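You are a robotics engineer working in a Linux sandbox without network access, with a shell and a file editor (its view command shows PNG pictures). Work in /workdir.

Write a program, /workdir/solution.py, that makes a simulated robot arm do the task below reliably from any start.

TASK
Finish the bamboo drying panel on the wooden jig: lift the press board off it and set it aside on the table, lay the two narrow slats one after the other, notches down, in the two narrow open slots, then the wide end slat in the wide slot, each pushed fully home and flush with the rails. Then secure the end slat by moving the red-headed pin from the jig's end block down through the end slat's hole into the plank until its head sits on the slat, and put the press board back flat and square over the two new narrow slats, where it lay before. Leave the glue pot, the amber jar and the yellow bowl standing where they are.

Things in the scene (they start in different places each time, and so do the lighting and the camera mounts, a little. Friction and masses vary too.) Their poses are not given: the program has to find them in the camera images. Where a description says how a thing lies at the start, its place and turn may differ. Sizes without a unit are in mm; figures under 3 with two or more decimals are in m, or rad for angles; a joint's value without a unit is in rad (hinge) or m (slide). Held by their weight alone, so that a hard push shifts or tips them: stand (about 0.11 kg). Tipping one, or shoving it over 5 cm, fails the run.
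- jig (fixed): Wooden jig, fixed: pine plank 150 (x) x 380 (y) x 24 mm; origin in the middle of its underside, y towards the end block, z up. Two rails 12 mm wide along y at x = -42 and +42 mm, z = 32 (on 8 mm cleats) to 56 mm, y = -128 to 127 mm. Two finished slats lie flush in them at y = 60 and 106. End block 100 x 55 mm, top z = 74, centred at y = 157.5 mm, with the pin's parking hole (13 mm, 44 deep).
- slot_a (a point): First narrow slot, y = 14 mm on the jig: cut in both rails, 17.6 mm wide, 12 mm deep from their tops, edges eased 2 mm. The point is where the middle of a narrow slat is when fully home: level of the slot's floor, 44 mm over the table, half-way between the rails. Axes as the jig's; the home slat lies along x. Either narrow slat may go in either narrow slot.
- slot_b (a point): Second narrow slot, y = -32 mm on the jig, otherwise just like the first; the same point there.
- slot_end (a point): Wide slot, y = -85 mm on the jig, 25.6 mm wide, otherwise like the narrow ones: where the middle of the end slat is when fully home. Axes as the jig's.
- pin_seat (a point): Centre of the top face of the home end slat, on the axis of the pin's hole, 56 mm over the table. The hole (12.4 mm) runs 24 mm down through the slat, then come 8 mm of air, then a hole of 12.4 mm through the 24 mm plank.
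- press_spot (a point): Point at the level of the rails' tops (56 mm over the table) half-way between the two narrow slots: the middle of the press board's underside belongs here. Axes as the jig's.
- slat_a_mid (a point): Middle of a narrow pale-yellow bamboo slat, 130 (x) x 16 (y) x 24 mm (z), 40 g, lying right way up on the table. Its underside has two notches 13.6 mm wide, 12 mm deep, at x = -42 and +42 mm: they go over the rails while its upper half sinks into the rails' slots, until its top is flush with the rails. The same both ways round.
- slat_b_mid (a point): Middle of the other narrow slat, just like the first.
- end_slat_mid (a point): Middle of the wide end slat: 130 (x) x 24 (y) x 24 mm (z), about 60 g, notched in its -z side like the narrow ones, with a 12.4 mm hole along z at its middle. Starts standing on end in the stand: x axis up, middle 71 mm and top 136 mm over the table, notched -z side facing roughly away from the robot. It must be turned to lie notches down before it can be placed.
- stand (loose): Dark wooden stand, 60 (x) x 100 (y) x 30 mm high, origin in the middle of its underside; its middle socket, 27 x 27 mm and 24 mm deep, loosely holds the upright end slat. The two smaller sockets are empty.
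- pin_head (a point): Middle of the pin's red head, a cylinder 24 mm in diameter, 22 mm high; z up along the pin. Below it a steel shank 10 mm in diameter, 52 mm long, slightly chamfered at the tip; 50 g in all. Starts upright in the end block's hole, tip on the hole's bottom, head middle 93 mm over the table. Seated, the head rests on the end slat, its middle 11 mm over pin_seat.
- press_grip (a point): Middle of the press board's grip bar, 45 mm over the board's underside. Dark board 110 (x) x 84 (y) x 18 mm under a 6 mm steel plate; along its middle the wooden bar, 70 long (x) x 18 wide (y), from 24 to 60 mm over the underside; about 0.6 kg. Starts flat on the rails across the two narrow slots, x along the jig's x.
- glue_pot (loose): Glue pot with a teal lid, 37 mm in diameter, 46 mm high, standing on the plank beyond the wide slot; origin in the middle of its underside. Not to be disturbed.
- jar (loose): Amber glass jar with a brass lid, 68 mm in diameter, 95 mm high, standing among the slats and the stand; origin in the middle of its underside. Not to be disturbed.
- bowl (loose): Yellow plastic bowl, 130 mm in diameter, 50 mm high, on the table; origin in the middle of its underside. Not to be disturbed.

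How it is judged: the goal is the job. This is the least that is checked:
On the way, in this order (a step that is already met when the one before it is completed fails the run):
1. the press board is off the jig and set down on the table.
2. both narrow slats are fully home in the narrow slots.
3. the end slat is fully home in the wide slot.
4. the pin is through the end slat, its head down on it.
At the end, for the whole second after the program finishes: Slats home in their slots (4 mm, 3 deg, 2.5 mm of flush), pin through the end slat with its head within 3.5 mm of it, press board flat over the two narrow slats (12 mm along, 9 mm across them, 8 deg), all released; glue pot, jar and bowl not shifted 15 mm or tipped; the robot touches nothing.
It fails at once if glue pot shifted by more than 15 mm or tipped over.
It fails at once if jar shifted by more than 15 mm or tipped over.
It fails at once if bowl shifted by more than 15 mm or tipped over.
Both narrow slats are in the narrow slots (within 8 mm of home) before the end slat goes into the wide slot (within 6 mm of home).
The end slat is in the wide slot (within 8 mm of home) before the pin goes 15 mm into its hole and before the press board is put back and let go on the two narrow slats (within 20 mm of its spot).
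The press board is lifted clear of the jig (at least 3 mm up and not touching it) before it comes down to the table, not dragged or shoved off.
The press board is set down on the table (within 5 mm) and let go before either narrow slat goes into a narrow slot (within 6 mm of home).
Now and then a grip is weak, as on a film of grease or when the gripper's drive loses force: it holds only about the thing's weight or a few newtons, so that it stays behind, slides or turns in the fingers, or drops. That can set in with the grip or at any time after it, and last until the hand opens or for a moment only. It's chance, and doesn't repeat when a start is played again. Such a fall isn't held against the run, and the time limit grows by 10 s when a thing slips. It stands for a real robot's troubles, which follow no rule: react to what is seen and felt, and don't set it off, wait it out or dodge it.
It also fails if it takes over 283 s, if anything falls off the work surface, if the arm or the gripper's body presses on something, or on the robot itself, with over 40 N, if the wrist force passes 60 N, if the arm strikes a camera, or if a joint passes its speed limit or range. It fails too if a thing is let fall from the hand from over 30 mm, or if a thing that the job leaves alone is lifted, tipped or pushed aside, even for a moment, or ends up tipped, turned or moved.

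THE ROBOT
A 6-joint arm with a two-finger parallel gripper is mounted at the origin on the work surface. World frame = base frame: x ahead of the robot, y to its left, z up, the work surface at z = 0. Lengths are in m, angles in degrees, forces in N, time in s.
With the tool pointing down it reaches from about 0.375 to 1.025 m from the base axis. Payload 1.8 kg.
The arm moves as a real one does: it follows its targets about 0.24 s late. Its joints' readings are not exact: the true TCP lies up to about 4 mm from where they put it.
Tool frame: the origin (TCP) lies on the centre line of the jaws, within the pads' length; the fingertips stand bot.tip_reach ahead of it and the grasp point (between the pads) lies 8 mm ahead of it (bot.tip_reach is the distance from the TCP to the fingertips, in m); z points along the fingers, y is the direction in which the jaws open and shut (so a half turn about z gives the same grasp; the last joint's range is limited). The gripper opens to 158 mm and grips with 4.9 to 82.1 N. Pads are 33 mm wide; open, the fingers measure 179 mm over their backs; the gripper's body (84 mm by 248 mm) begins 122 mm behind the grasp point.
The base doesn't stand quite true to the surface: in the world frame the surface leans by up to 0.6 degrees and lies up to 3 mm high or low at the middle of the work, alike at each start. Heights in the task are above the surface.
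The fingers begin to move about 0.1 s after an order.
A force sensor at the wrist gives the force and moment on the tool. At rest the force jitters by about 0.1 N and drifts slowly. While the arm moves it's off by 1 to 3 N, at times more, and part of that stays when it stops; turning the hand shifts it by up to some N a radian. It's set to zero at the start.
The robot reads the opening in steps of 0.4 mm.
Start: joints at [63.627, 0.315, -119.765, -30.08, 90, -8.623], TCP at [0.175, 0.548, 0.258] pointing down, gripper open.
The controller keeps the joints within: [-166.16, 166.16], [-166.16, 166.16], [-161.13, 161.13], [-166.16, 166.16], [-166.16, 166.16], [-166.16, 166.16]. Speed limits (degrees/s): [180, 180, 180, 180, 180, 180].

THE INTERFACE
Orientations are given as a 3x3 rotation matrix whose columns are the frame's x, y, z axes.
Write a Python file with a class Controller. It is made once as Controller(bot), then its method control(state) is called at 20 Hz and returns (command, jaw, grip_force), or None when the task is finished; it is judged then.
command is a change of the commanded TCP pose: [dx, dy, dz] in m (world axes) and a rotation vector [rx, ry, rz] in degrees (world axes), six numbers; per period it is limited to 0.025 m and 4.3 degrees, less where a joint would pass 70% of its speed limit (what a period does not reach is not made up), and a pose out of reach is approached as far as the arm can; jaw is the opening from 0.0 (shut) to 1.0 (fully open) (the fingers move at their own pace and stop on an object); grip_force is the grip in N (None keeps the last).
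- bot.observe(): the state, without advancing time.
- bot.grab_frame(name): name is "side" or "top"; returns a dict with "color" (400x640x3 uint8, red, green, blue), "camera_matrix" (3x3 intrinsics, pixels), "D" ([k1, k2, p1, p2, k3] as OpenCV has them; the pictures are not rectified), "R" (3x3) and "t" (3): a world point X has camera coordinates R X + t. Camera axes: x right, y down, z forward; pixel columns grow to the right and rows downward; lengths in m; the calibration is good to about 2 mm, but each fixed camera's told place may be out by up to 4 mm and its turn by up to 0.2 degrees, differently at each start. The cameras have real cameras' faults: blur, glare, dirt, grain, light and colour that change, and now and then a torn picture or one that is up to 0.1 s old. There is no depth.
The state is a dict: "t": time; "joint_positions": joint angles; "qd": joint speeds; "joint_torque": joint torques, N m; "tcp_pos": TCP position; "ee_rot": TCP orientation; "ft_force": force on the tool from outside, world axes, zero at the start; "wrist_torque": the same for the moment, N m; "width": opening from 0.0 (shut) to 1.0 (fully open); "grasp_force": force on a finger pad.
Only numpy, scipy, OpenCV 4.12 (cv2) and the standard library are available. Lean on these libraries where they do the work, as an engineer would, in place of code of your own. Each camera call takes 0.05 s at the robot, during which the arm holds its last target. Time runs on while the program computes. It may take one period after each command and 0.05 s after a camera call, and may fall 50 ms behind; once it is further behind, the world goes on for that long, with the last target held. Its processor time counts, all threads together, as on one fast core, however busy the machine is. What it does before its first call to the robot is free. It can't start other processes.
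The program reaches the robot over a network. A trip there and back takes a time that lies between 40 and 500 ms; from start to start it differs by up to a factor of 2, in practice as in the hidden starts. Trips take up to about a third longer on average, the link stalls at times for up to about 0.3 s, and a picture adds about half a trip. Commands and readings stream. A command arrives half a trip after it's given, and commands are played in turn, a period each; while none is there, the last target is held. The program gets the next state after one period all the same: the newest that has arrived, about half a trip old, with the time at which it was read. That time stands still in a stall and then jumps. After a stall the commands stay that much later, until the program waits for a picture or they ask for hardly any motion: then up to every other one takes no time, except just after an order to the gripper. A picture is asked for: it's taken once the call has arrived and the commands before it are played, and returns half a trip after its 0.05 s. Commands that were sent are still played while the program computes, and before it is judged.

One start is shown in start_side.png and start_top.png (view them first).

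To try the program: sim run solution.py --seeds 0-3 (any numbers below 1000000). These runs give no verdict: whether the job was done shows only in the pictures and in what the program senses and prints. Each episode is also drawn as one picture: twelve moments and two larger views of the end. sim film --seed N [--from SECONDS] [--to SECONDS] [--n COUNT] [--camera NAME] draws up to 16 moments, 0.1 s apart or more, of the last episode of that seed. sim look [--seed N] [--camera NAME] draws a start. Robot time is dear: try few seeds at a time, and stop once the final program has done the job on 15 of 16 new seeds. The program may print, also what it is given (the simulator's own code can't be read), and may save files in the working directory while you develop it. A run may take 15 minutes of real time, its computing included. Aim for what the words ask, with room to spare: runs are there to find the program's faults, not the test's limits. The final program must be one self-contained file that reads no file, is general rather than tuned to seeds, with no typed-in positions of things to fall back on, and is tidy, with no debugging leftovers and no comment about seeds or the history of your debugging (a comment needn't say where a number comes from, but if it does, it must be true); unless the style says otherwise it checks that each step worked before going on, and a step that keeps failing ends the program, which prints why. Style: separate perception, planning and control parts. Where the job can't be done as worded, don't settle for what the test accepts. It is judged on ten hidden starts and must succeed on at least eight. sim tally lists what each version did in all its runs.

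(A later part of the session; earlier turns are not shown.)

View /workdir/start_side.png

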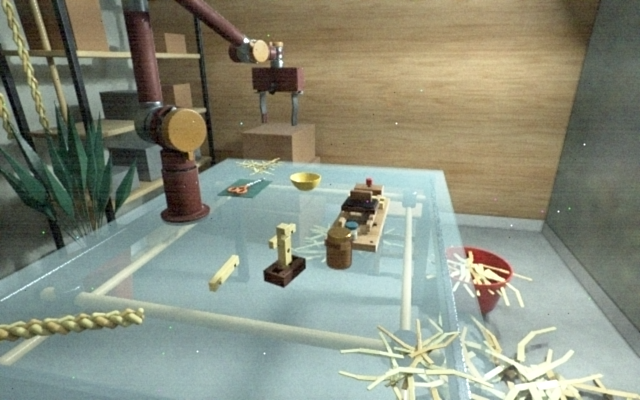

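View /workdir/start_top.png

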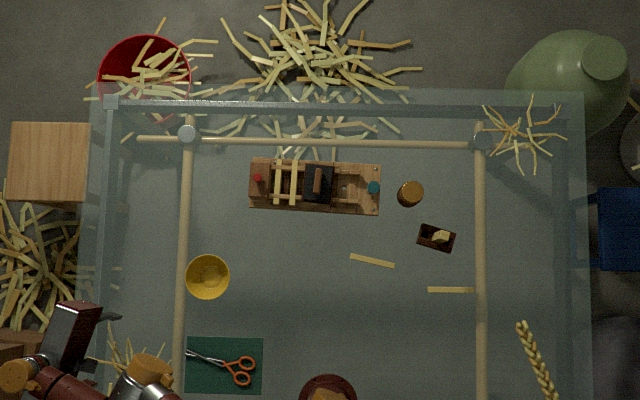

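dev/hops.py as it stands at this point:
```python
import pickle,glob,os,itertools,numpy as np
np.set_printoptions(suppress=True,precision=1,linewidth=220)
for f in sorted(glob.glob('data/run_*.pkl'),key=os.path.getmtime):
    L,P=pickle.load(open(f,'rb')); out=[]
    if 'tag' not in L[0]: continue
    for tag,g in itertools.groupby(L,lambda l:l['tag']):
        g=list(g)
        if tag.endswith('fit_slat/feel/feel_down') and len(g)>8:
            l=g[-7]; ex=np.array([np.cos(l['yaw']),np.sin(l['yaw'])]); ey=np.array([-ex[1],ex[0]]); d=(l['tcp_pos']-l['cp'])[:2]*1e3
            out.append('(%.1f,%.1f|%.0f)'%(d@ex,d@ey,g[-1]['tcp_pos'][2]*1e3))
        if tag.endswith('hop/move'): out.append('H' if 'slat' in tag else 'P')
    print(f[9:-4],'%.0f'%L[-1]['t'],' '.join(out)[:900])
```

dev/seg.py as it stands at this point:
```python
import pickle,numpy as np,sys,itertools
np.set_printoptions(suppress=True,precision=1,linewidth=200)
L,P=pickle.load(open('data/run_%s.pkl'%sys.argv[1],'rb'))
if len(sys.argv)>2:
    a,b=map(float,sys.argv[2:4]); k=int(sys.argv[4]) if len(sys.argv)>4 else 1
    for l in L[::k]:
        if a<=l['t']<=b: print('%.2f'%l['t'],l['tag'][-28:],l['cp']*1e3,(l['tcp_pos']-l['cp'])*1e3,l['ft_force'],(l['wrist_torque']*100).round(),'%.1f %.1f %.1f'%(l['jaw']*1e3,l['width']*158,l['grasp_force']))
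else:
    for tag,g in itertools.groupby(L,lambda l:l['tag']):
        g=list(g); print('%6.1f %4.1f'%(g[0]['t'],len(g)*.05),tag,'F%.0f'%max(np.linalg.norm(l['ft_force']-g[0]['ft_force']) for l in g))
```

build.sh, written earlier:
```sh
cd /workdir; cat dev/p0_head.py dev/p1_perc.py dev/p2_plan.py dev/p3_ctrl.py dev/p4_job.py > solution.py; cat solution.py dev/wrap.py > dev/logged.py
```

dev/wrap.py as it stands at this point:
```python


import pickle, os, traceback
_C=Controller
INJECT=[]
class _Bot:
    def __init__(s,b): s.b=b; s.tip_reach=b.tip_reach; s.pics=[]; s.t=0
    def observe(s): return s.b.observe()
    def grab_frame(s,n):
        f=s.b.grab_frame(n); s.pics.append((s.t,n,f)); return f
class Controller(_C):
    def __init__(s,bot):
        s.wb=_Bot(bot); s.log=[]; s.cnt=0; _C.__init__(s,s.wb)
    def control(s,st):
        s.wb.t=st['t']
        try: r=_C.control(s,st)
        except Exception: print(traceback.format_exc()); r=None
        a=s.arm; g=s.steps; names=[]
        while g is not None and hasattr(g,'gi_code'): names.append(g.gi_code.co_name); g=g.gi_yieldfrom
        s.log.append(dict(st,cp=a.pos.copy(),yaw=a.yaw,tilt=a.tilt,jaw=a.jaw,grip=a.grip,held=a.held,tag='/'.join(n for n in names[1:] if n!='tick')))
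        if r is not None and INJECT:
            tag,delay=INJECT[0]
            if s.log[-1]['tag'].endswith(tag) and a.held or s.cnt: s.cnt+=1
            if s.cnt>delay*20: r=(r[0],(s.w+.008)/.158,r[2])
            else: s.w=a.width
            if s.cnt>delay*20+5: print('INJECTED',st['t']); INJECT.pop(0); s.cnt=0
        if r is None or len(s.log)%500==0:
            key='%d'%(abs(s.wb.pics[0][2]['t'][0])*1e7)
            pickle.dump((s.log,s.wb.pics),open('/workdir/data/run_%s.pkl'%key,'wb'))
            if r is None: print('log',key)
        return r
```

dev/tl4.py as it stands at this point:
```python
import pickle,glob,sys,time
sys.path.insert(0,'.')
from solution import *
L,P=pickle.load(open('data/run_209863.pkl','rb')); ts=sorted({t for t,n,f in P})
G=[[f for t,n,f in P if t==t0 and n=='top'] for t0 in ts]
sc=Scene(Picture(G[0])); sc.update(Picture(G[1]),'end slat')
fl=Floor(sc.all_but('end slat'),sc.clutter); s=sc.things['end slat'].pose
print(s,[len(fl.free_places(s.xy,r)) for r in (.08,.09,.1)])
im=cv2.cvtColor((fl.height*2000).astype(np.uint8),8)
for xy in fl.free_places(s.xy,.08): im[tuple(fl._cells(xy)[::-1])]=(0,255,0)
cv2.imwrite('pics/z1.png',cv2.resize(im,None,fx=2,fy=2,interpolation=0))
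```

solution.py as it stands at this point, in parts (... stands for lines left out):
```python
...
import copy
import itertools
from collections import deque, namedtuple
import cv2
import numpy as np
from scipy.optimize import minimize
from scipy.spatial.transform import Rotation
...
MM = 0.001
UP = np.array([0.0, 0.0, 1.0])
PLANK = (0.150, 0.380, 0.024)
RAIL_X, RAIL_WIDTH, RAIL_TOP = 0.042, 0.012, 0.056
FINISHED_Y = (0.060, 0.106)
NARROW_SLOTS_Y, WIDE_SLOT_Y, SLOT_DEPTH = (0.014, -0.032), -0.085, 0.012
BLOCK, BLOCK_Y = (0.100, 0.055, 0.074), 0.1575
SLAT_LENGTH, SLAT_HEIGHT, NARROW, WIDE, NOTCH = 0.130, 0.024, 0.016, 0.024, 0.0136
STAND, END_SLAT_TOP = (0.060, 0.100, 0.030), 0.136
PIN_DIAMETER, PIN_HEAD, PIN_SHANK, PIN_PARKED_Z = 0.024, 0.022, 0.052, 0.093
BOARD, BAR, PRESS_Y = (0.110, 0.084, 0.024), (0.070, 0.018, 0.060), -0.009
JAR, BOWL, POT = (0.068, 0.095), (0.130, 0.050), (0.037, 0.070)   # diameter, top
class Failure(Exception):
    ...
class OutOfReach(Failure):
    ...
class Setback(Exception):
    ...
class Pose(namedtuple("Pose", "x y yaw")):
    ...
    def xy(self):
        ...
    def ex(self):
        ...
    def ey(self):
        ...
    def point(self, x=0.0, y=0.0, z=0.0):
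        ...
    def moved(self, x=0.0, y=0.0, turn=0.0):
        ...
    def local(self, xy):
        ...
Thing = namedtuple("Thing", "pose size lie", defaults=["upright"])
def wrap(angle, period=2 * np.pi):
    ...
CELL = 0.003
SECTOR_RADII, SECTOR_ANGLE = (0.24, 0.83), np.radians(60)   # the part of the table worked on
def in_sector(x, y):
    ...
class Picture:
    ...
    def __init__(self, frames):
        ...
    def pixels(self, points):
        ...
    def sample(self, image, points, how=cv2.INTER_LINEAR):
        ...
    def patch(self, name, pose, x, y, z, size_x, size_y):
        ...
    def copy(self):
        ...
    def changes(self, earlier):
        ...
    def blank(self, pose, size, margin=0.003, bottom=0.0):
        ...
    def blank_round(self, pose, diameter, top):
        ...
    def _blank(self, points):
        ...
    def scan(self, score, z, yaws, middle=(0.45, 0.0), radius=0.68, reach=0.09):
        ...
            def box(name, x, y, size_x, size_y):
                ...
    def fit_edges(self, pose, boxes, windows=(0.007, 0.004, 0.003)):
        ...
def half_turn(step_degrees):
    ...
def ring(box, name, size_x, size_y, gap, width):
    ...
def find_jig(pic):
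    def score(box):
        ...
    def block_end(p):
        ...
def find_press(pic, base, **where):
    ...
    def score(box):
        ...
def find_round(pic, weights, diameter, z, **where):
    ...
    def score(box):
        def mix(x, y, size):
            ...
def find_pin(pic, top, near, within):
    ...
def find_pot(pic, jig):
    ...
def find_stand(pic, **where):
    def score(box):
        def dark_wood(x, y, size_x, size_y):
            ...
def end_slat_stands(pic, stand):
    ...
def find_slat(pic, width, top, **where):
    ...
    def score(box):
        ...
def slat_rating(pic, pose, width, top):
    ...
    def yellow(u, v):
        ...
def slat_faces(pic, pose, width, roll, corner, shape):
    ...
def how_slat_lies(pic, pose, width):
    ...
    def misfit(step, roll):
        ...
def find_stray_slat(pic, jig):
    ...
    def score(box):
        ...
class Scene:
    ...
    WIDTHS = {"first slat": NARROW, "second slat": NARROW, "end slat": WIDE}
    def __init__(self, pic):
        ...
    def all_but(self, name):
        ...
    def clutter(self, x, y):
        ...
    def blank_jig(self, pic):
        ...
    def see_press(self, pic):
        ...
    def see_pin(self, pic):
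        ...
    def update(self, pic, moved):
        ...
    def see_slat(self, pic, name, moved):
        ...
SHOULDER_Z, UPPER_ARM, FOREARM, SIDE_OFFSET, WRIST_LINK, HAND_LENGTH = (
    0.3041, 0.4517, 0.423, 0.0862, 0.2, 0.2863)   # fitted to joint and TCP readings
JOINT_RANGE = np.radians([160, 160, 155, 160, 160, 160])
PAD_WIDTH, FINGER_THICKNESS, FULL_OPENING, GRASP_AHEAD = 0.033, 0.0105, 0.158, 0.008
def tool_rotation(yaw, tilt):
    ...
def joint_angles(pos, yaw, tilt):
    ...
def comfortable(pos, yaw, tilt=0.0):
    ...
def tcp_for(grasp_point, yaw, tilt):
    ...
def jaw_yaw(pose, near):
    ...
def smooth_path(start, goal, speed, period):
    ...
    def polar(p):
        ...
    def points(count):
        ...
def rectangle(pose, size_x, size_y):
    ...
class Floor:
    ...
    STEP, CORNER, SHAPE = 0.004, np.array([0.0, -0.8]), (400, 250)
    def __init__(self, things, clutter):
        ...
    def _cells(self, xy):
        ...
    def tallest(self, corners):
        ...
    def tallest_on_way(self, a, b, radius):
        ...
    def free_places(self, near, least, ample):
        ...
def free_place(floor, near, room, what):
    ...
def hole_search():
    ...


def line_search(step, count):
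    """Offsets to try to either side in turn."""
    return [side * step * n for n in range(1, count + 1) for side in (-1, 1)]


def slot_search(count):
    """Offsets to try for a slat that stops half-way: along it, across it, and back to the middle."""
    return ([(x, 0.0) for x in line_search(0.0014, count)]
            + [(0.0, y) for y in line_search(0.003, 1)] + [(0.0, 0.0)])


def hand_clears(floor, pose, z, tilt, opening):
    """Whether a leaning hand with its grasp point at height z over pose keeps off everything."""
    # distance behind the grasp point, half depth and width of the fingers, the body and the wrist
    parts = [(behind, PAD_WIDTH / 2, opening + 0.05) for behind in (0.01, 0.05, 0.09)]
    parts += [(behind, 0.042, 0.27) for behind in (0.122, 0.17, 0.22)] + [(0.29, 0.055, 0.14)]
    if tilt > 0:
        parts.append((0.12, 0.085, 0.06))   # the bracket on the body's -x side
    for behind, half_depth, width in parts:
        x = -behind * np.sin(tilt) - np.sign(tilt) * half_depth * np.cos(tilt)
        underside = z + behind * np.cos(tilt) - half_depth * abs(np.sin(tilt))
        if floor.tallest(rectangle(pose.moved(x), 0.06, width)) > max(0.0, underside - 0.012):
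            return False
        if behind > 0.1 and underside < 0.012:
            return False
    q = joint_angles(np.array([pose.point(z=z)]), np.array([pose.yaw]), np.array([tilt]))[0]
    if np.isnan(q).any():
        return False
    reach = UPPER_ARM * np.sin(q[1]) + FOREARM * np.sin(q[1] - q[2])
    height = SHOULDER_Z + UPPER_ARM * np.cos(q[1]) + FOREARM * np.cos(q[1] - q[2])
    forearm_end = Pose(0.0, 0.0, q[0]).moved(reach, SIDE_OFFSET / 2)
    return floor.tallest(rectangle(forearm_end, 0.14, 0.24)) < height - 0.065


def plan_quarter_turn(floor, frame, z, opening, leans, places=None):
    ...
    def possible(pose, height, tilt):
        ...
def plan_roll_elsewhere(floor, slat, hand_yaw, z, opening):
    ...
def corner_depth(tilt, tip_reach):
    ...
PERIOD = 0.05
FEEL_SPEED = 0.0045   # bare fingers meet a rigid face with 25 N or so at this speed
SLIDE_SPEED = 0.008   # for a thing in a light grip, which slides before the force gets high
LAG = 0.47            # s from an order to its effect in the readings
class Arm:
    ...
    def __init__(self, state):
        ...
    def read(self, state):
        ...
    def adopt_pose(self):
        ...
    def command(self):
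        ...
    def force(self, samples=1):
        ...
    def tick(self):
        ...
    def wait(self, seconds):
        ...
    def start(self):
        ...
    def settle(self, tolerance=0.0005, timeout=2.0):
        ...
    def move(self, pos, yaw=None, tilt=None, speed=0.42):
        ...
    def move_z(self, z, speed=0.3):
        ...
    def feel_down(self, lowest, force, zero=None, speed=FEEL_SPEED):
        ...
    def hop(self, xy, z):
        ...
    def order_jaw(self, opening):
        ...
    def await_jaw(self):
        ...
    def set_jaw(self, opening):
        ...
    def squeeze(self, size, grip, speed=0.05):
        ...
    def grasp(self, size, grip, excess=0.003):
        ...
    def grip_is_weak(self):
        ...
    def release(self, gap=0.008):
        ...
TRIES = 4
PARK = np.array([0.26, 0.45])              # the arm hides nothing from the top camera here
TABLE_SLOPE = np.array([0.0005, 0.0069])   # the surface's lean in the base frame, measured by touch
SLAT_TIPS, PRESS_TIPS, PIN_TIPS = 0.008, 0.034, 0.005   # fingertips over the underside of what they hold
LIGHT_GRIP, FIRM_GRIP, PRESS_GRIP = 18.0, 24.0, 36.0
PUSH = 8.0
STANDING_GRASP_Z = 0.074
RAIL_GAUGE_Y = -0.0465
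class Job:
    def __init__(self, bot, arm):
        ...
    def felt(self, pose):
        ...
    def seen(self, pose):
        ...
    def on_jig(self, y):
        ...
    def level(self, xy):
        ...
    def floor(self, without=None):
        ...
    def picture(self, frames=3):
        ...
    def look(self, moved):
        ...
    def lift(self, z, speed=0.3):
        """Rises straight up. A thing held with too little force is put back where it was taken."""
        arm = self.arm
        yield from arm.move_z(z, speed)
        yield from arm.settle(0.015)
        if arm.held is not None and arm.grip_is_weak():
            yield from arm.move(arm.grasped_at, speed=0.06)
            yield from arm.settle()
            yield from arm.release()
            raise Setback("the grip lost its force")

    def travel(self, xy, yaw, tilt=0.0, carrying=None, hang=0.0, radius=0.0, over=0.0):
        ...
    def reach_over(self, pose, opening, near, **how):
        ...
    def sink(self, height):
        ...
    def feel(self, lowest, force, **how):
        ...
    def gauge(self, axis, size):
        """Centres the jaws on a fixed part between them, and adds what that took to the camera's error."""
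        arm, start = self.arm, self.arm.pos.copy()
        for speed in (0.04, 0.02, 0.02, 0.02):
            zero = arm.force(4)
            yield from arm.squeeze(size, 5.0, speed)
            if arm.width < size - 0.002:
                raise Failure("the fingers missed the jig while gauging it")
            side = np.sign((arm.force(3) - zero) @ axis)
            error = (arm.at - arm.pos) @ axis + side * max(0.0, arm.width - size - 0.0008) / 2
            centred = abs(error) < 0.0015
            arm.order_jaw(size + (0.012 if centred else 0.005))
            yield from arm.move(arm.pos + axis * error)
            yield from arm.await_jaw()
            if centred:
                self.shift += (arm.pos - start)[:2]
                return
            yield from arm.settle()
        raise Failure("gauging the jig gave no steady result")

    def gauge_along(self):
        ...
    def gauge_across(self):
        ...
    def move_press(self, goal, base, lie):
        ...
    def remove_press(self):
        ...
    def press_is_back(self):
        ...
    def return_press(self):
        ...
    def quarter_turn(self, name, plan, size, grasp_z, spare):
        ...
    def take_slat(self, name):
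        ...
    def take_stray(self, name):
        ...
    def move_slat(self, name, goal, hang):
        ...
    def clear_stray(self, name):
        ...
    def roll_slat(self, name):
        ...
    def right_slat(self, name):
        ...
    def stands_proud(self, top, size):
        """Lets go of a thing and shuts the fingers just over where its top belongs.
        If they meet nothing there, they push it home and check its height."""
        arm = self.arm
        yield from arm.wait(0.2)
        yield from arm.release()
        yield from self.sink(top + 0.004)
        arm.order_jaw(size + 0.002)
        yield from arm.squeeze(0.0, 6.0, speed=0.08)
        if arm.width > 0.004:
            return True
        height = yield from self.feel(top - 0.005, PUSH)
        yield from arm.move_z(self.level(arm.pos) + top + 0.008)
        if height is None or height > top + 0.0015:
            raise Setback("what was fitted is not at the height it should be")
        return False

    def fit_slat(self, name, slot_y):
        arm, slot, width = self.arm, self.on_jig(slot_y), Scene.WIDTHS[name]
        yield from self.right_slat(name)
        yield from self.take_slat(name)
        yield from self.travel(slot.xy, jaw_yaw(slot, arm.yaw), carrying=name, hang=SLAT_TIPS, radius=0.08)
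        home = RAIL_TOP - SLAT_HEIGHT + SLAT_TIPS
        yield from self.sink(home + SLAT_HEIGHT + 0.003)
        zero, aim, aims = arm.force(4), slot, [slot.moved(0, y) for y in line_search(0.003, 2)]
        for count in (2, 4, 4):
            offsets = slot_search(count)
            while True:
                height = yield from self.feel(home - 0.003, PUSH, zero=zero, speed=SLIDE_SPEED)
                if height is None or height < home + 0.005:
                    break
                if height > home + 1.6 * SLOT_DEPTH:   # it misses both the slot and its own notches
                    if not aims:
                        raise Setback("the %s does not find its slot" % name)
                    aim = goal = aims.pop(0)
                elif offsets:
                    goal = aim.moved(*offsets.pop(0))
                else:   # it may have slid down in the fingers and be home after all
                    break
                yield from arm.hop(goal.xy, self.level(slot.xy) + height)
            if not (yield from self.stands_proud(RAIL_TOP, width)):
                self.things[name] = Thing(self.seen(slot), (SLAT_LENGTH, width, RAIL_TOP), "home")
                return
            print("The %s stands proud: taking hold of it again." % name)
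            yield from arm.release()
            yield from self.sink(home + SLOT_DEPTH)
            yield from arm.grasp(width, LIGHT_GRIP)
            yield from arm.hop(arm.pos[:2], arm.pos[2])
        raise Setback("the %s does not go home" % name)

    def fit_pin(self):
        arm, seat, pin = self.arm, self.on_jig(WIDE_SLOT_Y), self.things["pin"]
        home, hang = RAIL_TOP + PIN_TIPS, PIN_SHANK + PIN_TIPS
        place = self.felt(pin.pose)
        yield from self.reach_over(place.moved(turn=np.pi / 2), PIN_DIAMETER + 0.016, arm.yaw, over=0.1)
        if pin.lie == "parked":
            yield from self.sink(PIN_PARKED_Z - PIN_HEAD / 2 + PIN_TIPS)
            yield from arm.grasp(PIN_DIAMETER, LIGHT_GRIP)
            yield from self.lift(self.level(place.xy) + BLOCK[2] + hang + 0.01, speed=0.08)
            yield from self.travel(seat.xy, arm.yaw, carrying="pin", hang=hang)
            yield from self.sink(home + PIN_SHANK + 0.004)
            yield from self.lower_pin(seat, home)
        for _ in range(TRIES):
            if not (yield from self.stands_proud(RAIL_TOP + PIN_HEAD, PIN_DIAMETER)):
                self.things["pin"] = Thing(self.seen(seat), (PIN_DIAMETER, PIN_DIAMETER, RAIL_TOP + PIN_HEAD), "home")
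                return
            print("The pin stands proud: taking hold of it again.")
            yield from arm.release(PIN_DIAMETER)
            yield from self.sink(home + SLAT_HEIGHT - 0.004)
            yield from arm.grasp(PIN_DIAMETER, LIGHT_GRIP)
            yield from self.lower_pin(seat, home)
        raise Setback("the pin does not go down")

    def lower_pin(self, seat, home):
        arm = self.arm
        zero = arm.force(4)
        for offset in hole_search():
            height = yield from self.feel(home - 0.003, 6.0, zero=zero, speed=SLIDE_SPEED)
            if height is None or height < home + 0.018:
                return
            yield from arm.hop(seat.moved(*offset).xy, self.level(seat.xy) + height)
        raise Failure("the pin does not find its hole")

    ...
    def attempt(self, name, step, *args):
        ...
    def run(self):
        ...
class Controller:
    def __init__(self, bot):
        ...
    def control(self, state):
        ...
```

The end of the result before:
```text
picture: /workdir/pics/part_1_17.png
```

```bash
cd /workdir && python3 - <<'E'
p='dev/p4_job.py'; s=open(p).read()
old=s[s.index("        zero, aim, aims = arm.force(4)"):s.index("            if not (yield from self.stands_proud(RAIL_TOP, width)):")]
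new='''        zero = arm.force(4)
        for _ in range(TRIES):
            yield from self.lower_slat(slot, home, zero)
'''
s=s.replace(old,new)
s=s.replace('''    def fit_pin(self):''','''    def lower_slat(self, slot, home, zero):
        """Lowers a slat until it goes no further, trying places near by while it stops too high."""
        arm, aim = self.arm, slot
        rows, along, across = line_search(0.003, 2), line_search(0.0014, 4), line_search(0.003, 1) + [0.0]
        while True:
            height = yield from self.feel(home - 0.003, PUSH, zero=zero, speed=SLIDE_SPEED)
            if height is None or height < home + 0.005:
                return
            if along and abs((arm.at - arm.pos) @ slot.ex) > 0.0015:   # pushed aside: the notches have found the rails
                aim, along = aim.moved(aim.local(arm.at)[0]), []
            if height > home + 1.6 * SLOT_DEPTH:   # on top of the rails, beside the slot
                if not rows:
                    raise Setback("the slat does not find its slot")
                aim = goal = slot.moved(0, rows.pop(0))
            elif along:
                goal = aim.moved(along.pop(0))
            elif across:
                goal = aim.moved(0, across.pop(0))
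            else:   # it may have slid down in the fingers and be home after all
                return
            yield from arm.hop(goal.xy, self.level(slot.xy) + height)

    def fit_pin(self):''')
s=s.replace('''            yield from arm.release()
            yield from self.sink(home + SLOT_DEPTH)
''','''            yield from arm.set_jaw(width + 0.012)
            yield from self.sink(home + SLOT_DEPTH)
''')
open(p,'w').write(s)
p='dev/p2_plan.py'; s=open(p).read()
s=s.replace(s[s.index("def slot_search"):s.index("def hand_clears(")],'')
open(p,'w').write(s)
E
sh dev/build.sh; python3 -m pyflakes solution.py; awk 'length>120' solution.py
sed "s#^INJECT=.*#INJECT=[('lower_slat/feel/feel_down',2.0)]#" dev/logged.py | sed 's/arm, slot, width = self.arm, self.on_jig(slot_y), Scene.WIDTHS\[name\]/arm, slot, width = self.arm, self.on_jig(slot_y+(0.0035 if name=="second slat" else 0)).moved(0.004 if name=="end slat" else 0), Scene.WIDTHS[name]/' > dev/inj_17.py; sim run dev/inj_17.py --seeds 17; sed -i 's/fit_slat.feel/_slat\/feel/' dev/hops.py; python3 dev/hops.py | tail -1
```

```text
seed 17: stopped at 283.01 s: out of time (283.01 s, 3.27 s of it while the program computed)
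  peaks (forces smoothed over 0.04 s; joint_speed as a share of its limit): {'wrist_N': 32.9, 'joint_speed': 0.53}
  printed:
    INJECTED 75.6583
    The second slat stands proud: taking hold of it again.
    Setback with the second slat at 119 s: the fingers closed to 19.9 mm, not on 16 mm.
    The end slat stands proud: taking hold of it again.
    The end slat stands proud: taking hold of it again.
    The end slat stands proud: taking hold of it again.
    The end slat stands proud: taking hold of it again.
seed 17 drawn, picture: /workdir/pics/film_44_17.png
1 run
183977 258 (0.1,0.3|69) H (1.6,-0.0|69) H (-0.1,2.6|69) H (-0.1,-3.1|69) H (0.0,0.0|69) (2.2,-0.1|72) H (-0.1,2.9|72) H (-0.1,-0.9|72) H (0.1,3.1|72) (0.1,-0.1|25) (0.0,0.0|72) H (1.0,-0.0|72) H (-1.8,-0.2|72) H (-0.1,2.8|71) H (0.1,0.1|72) H (0.4,-0.2|71) (0.0,-0.0|72) H (0.4,2.2|72) H (0.5,-2.7|72) H (0.2,0.3|72) H (0.5,-0.2|71) H (0.0,2.3|71) H (0.7,-2.7|71) H (0.7,0.2|71) H (0.5,-0.2|71) H
```

```bash
cd /workdir && python3 dev/seg.py 183977 | awk '$1>170' | cut -c1-90 | grep -n "lower_slat" | head -24; python3 dev/seg.py 183977 | awk '$1>100 && $1<122' | cut -c1-90 ; python3 dev/seg.py 183977 104 111 5|cut -c1-140
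```

```text
21: 188.9  2.6 attempt/fit_slat/lower_slat/feel/feel_down F5
22: 191.5  0.7 attempt/fit_slat/lower_slat/hop/settle F14
23: 192.2  0.2 attempt/fit_slat/lower_slat/hop/move F1
24: 192.3  1.1 attempt/fit_slat/lower_slat/hop/settle F0
25: 193.4  1.1 attempt/fit_slat/lower_slat/feel/feel_down F7
26: 194.5  0.7 attempt/fit_slat/lower_slat/hop/settle F17
27: 195.1  0.2 attempt/fit_slat/lower_slat/hop/move F0
28: 195.3  1.0 attempt/fit_slat/lower_slat/hop/settle F6
29: 196.3  0.7 attempt/fit_slat/lower_slat/feel/feel_down F2
30: 197.0  1.2 attempt/fit_slat/lower_slat/hop/settle F12
31: 198.2  0.2 attempt/fit_slat/lower_slat/hop/move F0
32: 198.4  1.0 attempt/fit_slat/lower_slat/hop/settle F2
33: 199.4  0.9 attempt/fit_slat/lower_slat/feel/feel_down F8
34: 200.2  1.1 attempt/fit_slat/lower_slat/hop/settle F12
35: 201.3  0.2 attempt/fit_slat/lower_slat/hop/move F0
36: 201.5  0.8 attempt/fit_slat/lower_slat/hop/settle F7
37: 202.3  0.8 attempt/fit_slat/lower_slat/feel/feel_down F7
38: 203.1  0.7 attempt/fit_slat/lower_slat/hop/settle F25
39: 203.7  0.2 attempt/fit_slat/lower_slat/hop/move F0
40: 203.9  1.0 attempt/fit_slat/lower_slat/hop/settle F2
41: 204.9  0.9 attempt/fit_slat/lower_slat/feel/feel_down F8
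67: 220.8  2.5 attempt/fit_slat/lower_slat/feel/feel_down F7
68: 223.3  0.8 attempt/fit_slat/lower_slat/hop/settle F10
69: 224.1  0.2 attempt/fit_slat/lower_slat/hop/move F0
 101.3  0.6 attempt/fit_slat/travel/settle F3
 101.8  0.5 attempt/fit_slat/sink/move_z/move F2
 102.3  1.1 attempt/fit_slat/sink/settle F4
 103.4  3.2 attempt/fit_slat/lower_slat/feel/feel_down F7
 106.5  0.7 attempt/fit_slat/lower_slat/hop/settle F15
 107.2  0.2 attempt/fit_slat/lower_slat/hop/move F0
 107.3  1.0 attempt/fit_slat/lower_slat/hop/settle F6
 108.3  0.9 attempt/fit_slat/lower_slat/feel/feel_down F7
 109.2  1.2 attempt/fit_slat/lower_slat/hop/settle F17
 110.4  0.2 attempt/fit_slat/lower_slat/hop/move F0
 110.6  1.0 attempt/fit_slat/lower_slat/hop/settle F5
 111.6  0.7 attempt/fit_slat/lower_slat/feel/feel_down F7
 112.3  0.7 attempt/fit_slat/lower_slat/hop/settle F18
 113.0  0.2 attempt/fit_slat/lower_slat/hop/move F0
 113.1  1.0 attempt/fit_slat/lower_slat/hop/settle F1
 114.1  0.9 attempt/fit_slat/lower_slat/feel/feel_down F5
 115.0  0.2 attempt/fit_slat/stands_proud/wait F11
 115.2  0.4 attempt/fit_slat/stands_proud/release/set_jaw/await_jaw F20
 115.6  0.2 attempt/fit_slat/stands_proud/sink/move_z/move F4
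 115.8  0.7 attempt/fit_slat/stands_proud/sink/settle F1
 116.5  0.2 attempt/fit_slat/stands_proud/squeeze F0
 116.7  0.2 attempt/fit_slat/stands_proud/squeeze/wait F4
 117.0  0.2 attempt/fit_slat/stands_proud/squeeze F0
 117.1  0.5 attempt/fit_slat/set_jaw/await_jaw F3
 117.6  0.2 attempt/fit_slat/sink/move_z/move F1
 117.8  1.0 attempt/fit_slat/sink/settle F1
 118.8  0.4 attempt/fit_slat/grasp/squeeze F0
 119.2  0.2 attempt/fit_slat/grasp/squeeze/wait F4
 119.5  0.6 attempt/wait F0
 120.0  2.1 attempt/settle F0
104.12 at/lower_slat/feel/feel_down [514.2  27.2  80.3] [0.1 0.  3.8] [ 2.6 -1.3  1.1] [ 4. 28. 12.] 7.0 15.9 18.0
104.36 at/lower_slat/feel/feel_down [514.2  27.2  79.1] [ 1.  -0.7  3.9] [ 1.6 -2.6  5.2] [-31.  40.  19.] 7.0 15.9 18.0
104.62 at/lower_slat/feel/feel_down [514.2  27.2  77.5] [ 1.9 -0.5  3.9] [ 7.6 -2.1  1.2] [ -22. -126.    8.] 7.0 15.9 18.0
104.86 at/lower_slat/feel/feel_down [514.2  27.2  76.3] [ 2.  -0.4  3.8] [ 8.7 -2.3  0.8] [ -23. -157.    8.] 7.0 15.9 18.0
105.10 at/lower_slat/feel/feel_down [514.2  27.2  74.7] [ 2.1 -0.3  4.1] [ 8.8 -2.2  1.2] [ -16. -157.    9.] 7.0 15.9 18.0
105.35 at/lower_slat/feel/feel_down [514.2  27.2  73.5] [ 2.1 -0.3  4. ] [ 9.1 -1.8  0.7] [ -15. -160.    8.] 7.0 15.9 18.0
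105.61 at/lower_slat/feel/feel_down [514.2  27.2  72.3] [ 2.2 -0.3  3.8] [ 8.9 -2.   1. ] [ -15. -157.    8.] 7.0 15.9 18.0
105.86 at/lower_slat/feel/feel_down [514.2  27.2  70.7] [ 2.2 -0.3  3.9] [ 9.  -2.1  0.7] [ -15. -159.    8.] 7.0 15.9 18.0
106.12 at/lower_slat/feel/feel_down [514.2  27.2  69.5] [ 2.2 -0.3  3.8] [ 9.  -1.9  1.1] [ -15. -159.    8.] 7.0 15.9 18.0
106.37 at/lower_slat/feel/feel_down [514.2  27.2  68.3] [ 2.2 -0.4  3.8] [ 8.3 -2.2  2.4] [ -23. -130.   19.] 7.0 15.9 18.0
106.61 t_slat/lower_slat/hop/settle [514.2  27.2  76.4] [ 2.2 -1.1 -5.2] [ 2.3 -3.4 12.4] [-46.  20.  33.] 7.0 15.9 18.0
106.86 t_slat/lower_slat/hop/settle [514.2  27.2  76.4] [ 1.9 -2.4 -6.2] [10.  -6.  -1.2] [-128. -186.    5.] 7.0 15.9 18.0
107.12 t_slat/lower_slat/hop/settle [514.2  27.2  76.4] [ 2.1 -0.1 -1.8] [15.1 -2.  -3. ] [ -16. -325.    5.] 7.0 15.9 18.0
107.37 t_slat/lower_slat/hop/settle [516.2  24.   73.9] [0.  3.1 1.4] [16.  -2.2 -3. ] [ -17. -353.    4.] 7.0 15.9 18.0
107.60 t_slat/lower_slat/hop/settle [516.2  24.   73.9] [0.  3.1 1.4] [15.6 -2.  -2.9] [ -16. -345.    4.] 7.0 15.9 18.0
107.87 t_slat/lower_slat/hop/settle [516.2  24.   73.9] [0.1 3.  0.8] [12.2 -2.2  1.3] [ -15. -240.    6.] 7.0 15.9 18.0
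108.11 t_slat/lower_slat/hop/settle [516.2  24.   73.9] [0.1 2.9 0.6] [11.8 -2.3  1.4] [ -17. -242.    6.] 7.0 15.9 18.0
108.37 at/lower_slat/feel/feel_down [516.2  24.   73.1] [0.1 2.9 1.4] [11.8 -2.3  1.5] [ -16. -239.    6.] 7.0 15.9 18.0
108.59 at/lower_slat/feel/feel_down [516.2  24.   71.1] [0.1 2.9 3.4] [11.8 -2.2  1.4] [ -16. -239.    6.] 7.0 15.9 18.0
108.87 at/lower_slat/feel/feel_down [516.2  24.   69.5] [0.2 2.9 3.8] [12.5 -2.3  1.6] [ -23. -259.    6.] 7.0 15.9 18.0
109.12 at/lower_slat/feel/feel_down [516.2  24.   67.5] [0.2 2.3 4. ] [ 8.2 -3.1  7.8] [ -38. -123.   23.] 7.0 15.9 18.0
109.37 t_slat/lower_slat/hop/settle [516.2  24.   76.4] [ 0.6  1.7 -5.6] [-1.4 -4.  19.6] [-51. 102.  37.] 7.0 15.9 18.0
109.61 t_slat/lower_slat/hop/settle [516.2  24.   76.4] [-0.   1.7 -5. ] [12.8 -4.8 -2.2] [ -85. -268.   -5.] 7.0 15.9 18.0
109.86 t_slat/lower_slat/hop/settle [516.2  24.   76.4] [ 0.1  3.  -2.5] [14.2 -2.3 -2.4] [ -20. -305.    5.] 7.0 15.9 18.0
110.11 t_slat/lower_slat/hop/settle [516.2  24.   76.4] [ 0.1  3.  -2.2] [14.6 -2.3 -2.7] [ -19. -312.    4.] 7.0 15.9 18.0
110.36 t_slat/lower_slat/hop/settle [516.2  24.   76.4] [ 0.1  3.  -2.1] [14.4 -2.2 -2.6] [ -19. -311.    4.] 7.0 15.9 18.0
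110.60 t_slat/lower_slat/hop/settle [516.7  30.   73.9] [-0.3 -3.   0.4] [14.4 -2.2 -2.7] [ -19. -311.    5.] 7.0 15.9 18.0
110.85 t_slat/lower_slat/hop/settle [516.7  30.   73.9] [-0.3 -2.9  0.4] [14.3 -2.8 -2.3] [ -21. -308.    8.] 7.0 15.9 18.0
```

```bash
cd /workdir && python3 - <<'E'
p='dev/p4_job.py'; s=open(p).read()
old=s[s.index("    def lower_slat("):s.index("    def fit_pin(")]
new='''    def lower_slat(self, slot, home, zero):
        """Lowers a slat until it goes no further, trying places near by while the rails stop it.
        A stop at any other height means that it has slid in the fingers, and may well be home."""
        x = y = 0.0
        along, across = line_search(0.0014, 4), line_search(0.003, 2)
        while True:
            height = yield from self.feel(home - 0.003, PUSH, zero=zero, speed=SLIDE_SPEED)
            if height is None:
                return
            in_slot, on_rails = abs(height - home - 0.011) < 0.0035, height > home + 0.019
            if not (in_slot or on_rails):
                return
            if not (across if on_rails else along):
                raise Setback("the slat does not go into its slot")
            x, y = (x, across.pop(0)) if on_rails else (along.pop(0), y)
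            yield from self.arm.hop(slot.moved(x, y).xy, self.level(slot.xy) + height)

'''
s=s.replace(old,new)
open(p,'w').write(s)
E
sh dev/build.sh; python3 -m pyflakes solution.py; awk 'length>120' solution.py
cat dev/logged.py | sed 's/arm, slot, width = self.arm, self.on_jig(slot_y), Scene.WIDTHS\[name\]/arm, slot, width = self.arm, self.on_jig(slot_y).moved({"f":-0.0045,"s":0,"e":0.004}[name[0]]), Scene.WIDTHS[name]/' > dev/inj_17.py; sim run dev/inj_17.py --seeds 17; python3 dev/hops.py | tail -1
```

```text
seed 17: ran (192.28 s, 2.52 s of it while the program computed)
  peaks (forces smoothed over 0.04 s; joint_speed as a share of its limit): {'wrist_N': 33.32, 'joint_speed': 0.53}
  printed:
    The panel is finished.
    log 183977
seed 17 drawn, picture: /workdir/pics/film_45_17.png
1 run
183977 190 (1.7,-0.0|70) H (0.1,-0.0|72) H (1.7,0.1|60) (2.2,-0.1|60) (0.0,-0.0|72) H (0.0,0.0|72) H (0.9,0.0|72) H (0.5,0.0|71) H (1.1,-0.4|72) H (0.3,-0.1|70) H (-0.2,-0.4|71) H (0.1,-0.2|59)
```

```bash
cd /workdir && md5sum solution.py && sim run solution.py --seeds 20-23
```

```text
d1af110c4d159a1a0a364634084a1c20  solution.py
seed 20: ran (164.83 s, 2.15 s of it while the program computed)
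  peaks (forces smoothed over 0.04 s; joint_speed as a share of its limit): {'wrist_N': 25.14, 'joint_speed': 0.52}
  printed:
    The panel is finished.
seed 21: ran (162.61 s, 2.73 s of it while the program computed)
  peaks (forces smoothed over 0.04 s; joint_speed as a share of its limit): {'wrist_N': 28.3, 'joint_speed': 0.53}
  printed:
    Setback with the first slat at 61 s: the thing has left the fingers.
    The panel is finished.
seed 22: stopped at 124.09 s: the force at the wrist passed 60 N (124.09 s, 6.71 s of it while the program computed)
  peaks (forces smoothed over 0.04 s; joint_speed as a share of its limit): {'wrist_N': 60.61, 'joint_speed': 0.53}
  printed:
    Setback with the end slat at 73 s: the fingers closed to 16.2 mm, not on 24 mm.
    Setback with the end slat at 89 s: the fingers closed to 14.0 mm, not on 24 mm.
    Setback with the first slat at 104 s: the thing has left the fingers.
seed 23: ran (163.91 s, 2.27 s of it while the program computed)
  peaks (forces smoothed over 0.04 s; joint_speed as a share of its limit): {'wrist_N': 35.12, 'joint_speed': 0.54}
  printed:
    The panel is finished.
seed 20 drawn, picture: /workdir/pics/film_49_20.png
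seed 21 drawn, picture: /workdir/pics/film_49_21.png
seed 22 drawn, picture: /workdir/pics/film_49_22.png
seed 23 drawn, picture: /workdir/pics/film_49_23.png
4 run
```

View /workdir/pics/film_49_22.png

```bash
cd /workdir && sim film --seed 22 --from 40 --to 76 --n 16 --camera side; sim film --seed 22 --from 40 --to 124 --n 16 --camera top; sim look --seed 22 --camera top
```

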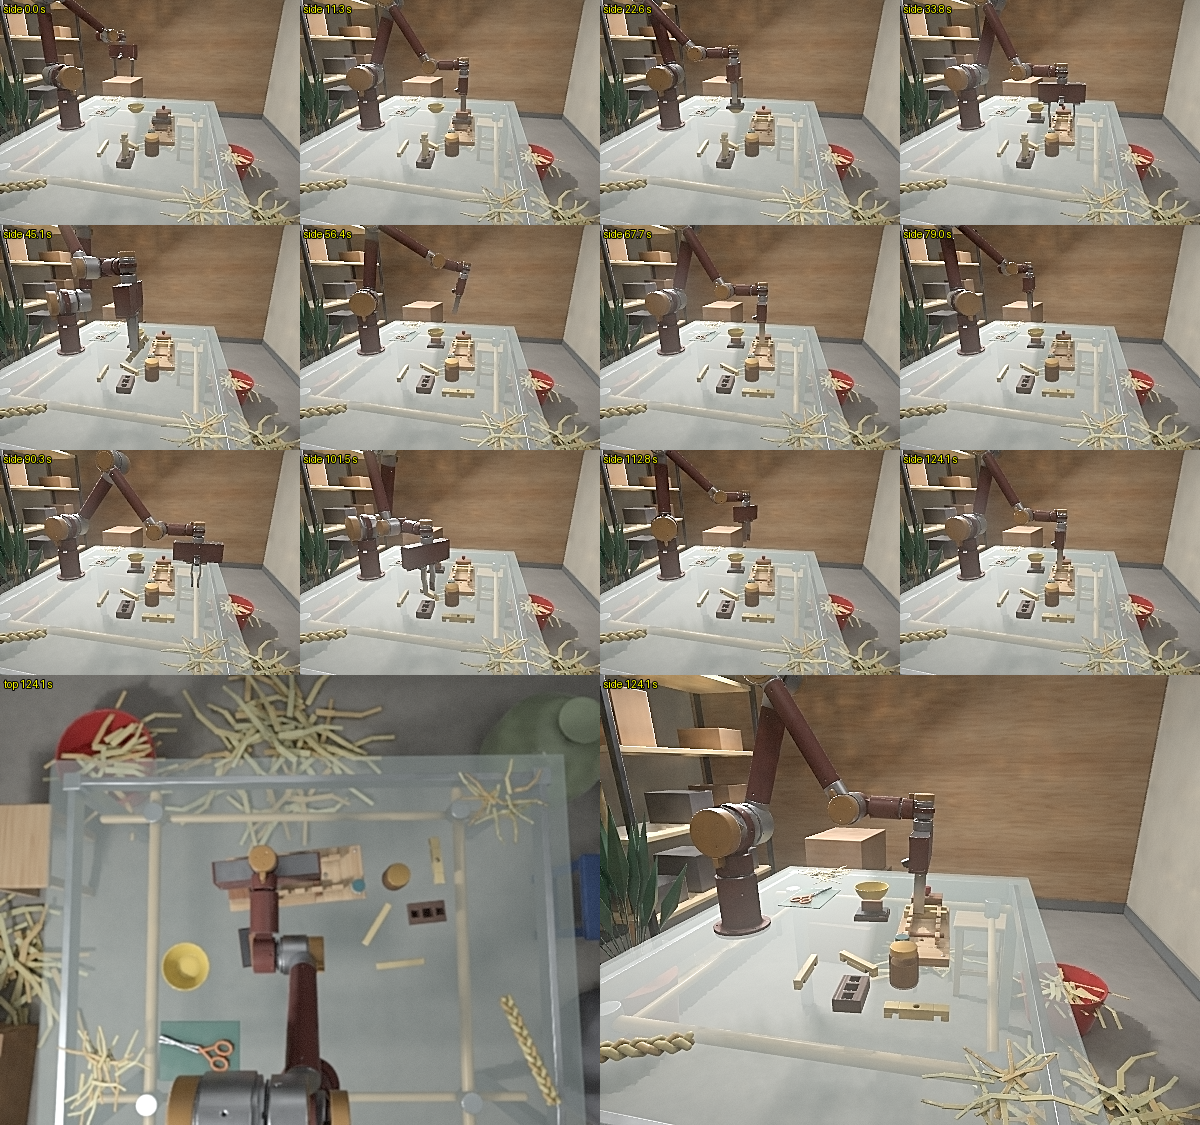

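```text
picture: /workdir/pics/part_2_22.png
picture: /workdir/pics/part_3_22.png
picture: /workdir/pics/look_53.png
```

```bash
cd /workdir && sed 's/^        if r is None or len(s.log)%500==0:/        if len(s.wb.pics)>=8: r=None\n        if r is None or len(s.log)%500==0:/' dev/logged.py > dev/short.py && sim run dev/short.py --seeds 22; cat dev/looks.py
```

```text
seed 22: ran (62.16 s, 3.35 s of it while the program computed)
  peaks (forces smoothed over 0.04 s; joint_speed as a share of its limit): {'wrist_N': 19.34, 'joint_speed': 0.52}
  printed:
    log 244798
seed 22 drawn, picture: /workdir/pics/film_50_22.png
1 run
import pickle,sys,cv2,numpy as np
ims=[]
for a in sys.argv[1:]:
    key,idx=a.split(':')
    L,P=pickle.load(open('data/run_%s.pkl'%key,'rb')); ts=sorted({t for t,n,f in P})
    for i in idx.split(','):
        im=np.median([f['color'] for t,n,f in P if t==ts[int(i)] and n=='top'],axis=0).astype(np.uint8)[:,:,::-1]
        im=cv2.resize(im[120:300,170:490],None,fx=2.5,fy=2.5,interpolation=2); im=np.clip(im*(110/im.mean()),0,255).astype(np.uint8)
        cv2.putText(im,'%s %.0f'%(key,ts[int(i)]),(5,20),0,.6,(255,255,255)); ims.append(im)
if len(ims)%2: ims.append(ims[0]*0)
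cv2.imwrite('pics/z0.png',np.vstack([np.hstack(ims[i:i+2]) for i in range(0,len(ims),2)]))
```

```bash
cd /workdir && python3 dev/looks.py 244798:0,1; cat > dev/dbg22.py <<'E'
import pickle,sys,numpy as np,cv2
sys.path.insert(0,'.')
import solution as S
L,P=pickle.load(open('data/run_244798.pkl','rb')); ts=sorted({t for t,n,f in P})
pic=lambda i:S.Picture([f for t,n,f in P if t==ts[i]])
sc=S.Scene(pic(0)); print(sc.jig,sc.things)
l=[l for l in L if l['tag'].endswith('quarter_turn/wait')][-1]; print(l['cp'],l['yaw'],l['tilt'])
p=pic(1); m=l['cp'][:2]
for r in (0.03,0.05,0.08): print(S.find_slat(p,S.WIDE,S.SLAT_HEIGHT,middle=m,radius=r))
c=p.changes(sc.first)
print(S.find_slat(c,S.WIDE,S.SLAT_HEIGHT,middle=m,radius=.08))
ims=[np.clip(q.maps[n]*k+60,0,255).astype(np.uint8)[120:300,170:490] for q,n,k in ((sc.first,'yellow',400),(p,'yellow',400),(c,'yellow',400),(c,'bamboo',900))]
ims=[cv2.resize(i,None,fx=2.5,fy=2.5) for i in ims]
cv2.imwrite('pics/z1.png',np.vstack([np.hstack(ims[:2]),np.hstack(ims[2:])]))
E
python3 dev/dbg22.py
```

View /workdir/pics/z0.png

View /workdir/pics/z1.png

```text
Pose(x=np.float64(0.5758732354254996), y=np.float64(0.030378173368725815), yaw=np.float64(0.09055752451373779)) {'pot': Thing(pose=Pose(x=np.float64(0.5453426421595664), y=np.float64(-0.1409662217327629), yaw=0.0), size=(0.037, 0.037, 0.07), lie='round'), 'press': Thing(pose=Pose(x=np.float64(0.5751593875244685), y=np.float64(0.02499904184225292), yaw=np.float64(0.11782352515569756)), size=(0.11, 0.084, 0.11599999999999999), lie='rails'), 'pin': Thing(pose=Pose(x=np.float64(0.561629911411453), y=np.float64(0.18723281219407545), yaw=np.float64(0.09055752451373779)), size=(0.024, 0.024, 0.104), lie='parked'), 'bowl': Thing(pose=Pose(x=np.float64(0.32699999660253526), y=np.float64(0.3269999921321869), yaw=0.0), size=(0.138, 0.138, 0.05), lie='round'), 'jar': Thing(pose=Pose(x=np.float64(0.5699999973177909), y=np.float64(-0.2460000067949295), yaw=0.0), size=(0.07600000000000001, 0.07600000000000001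, 0.095), lie='round'), 'stand': Thing(pose=Pose(x=np.float64(0.4731873897885231), y=np.float64(-0.33300756975774803), yaw=np.float64(0.0905973619640257)), size=(0.06, 0.1, 0.03), lie='upright'), 'end slat': Thing(pose=Pose(x=np.float64(0.4731873897885231), y=np.float64(-0.33300756975774803), yaw=np.float64(0.0905973619640257)), size=(0.024, 0.024, 0.136), lie='standing'), 'first slat': Thing(pose=Pose(x=np.float64(0.44326693327610706), y=np.float64(-0.19466508257307277), yaw=np.float64(-0.5788302410609539)), size=(0.13, 0.016, 0.024), lie='upright'), 'second slat': Thing(pose=Pose(x=np.float64(0.33268609652960873), y=np.float64(-0.2566517899295302), yaw=np.float64(-1.4676040745218033)), size=(0.13, 0.016, 0.024), lie='upright')}
[ 0.63010322 -0.36744555  0.03133395] 0.09059736196402568 -0.8726646259971648
(0.31248992681503296, Pose(x=np.float64(0.6182843829421133), y=np.float64(-0.3685566521577474), yaw=np.float64(0.1091221991454448)))
(0.31248992681503296, Pose(x=np.float64(0.6182843829421133), y=np.float64(-0.3685566521577474), yaw=np.float64(0.1091221991454448)))
(0.31248992681503296, Pose(x=np.float64(0.6182843829421133), y=np.float64(-0.3685566521577474), yaw=np.float64(0.1091221991454448)))
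(0.27517712116241455, Pose(x=np.float64(0.6182843829421133), y=np.float64(-0.3685566521577474), yaw=np.float64(0.1091221991454448)))
```

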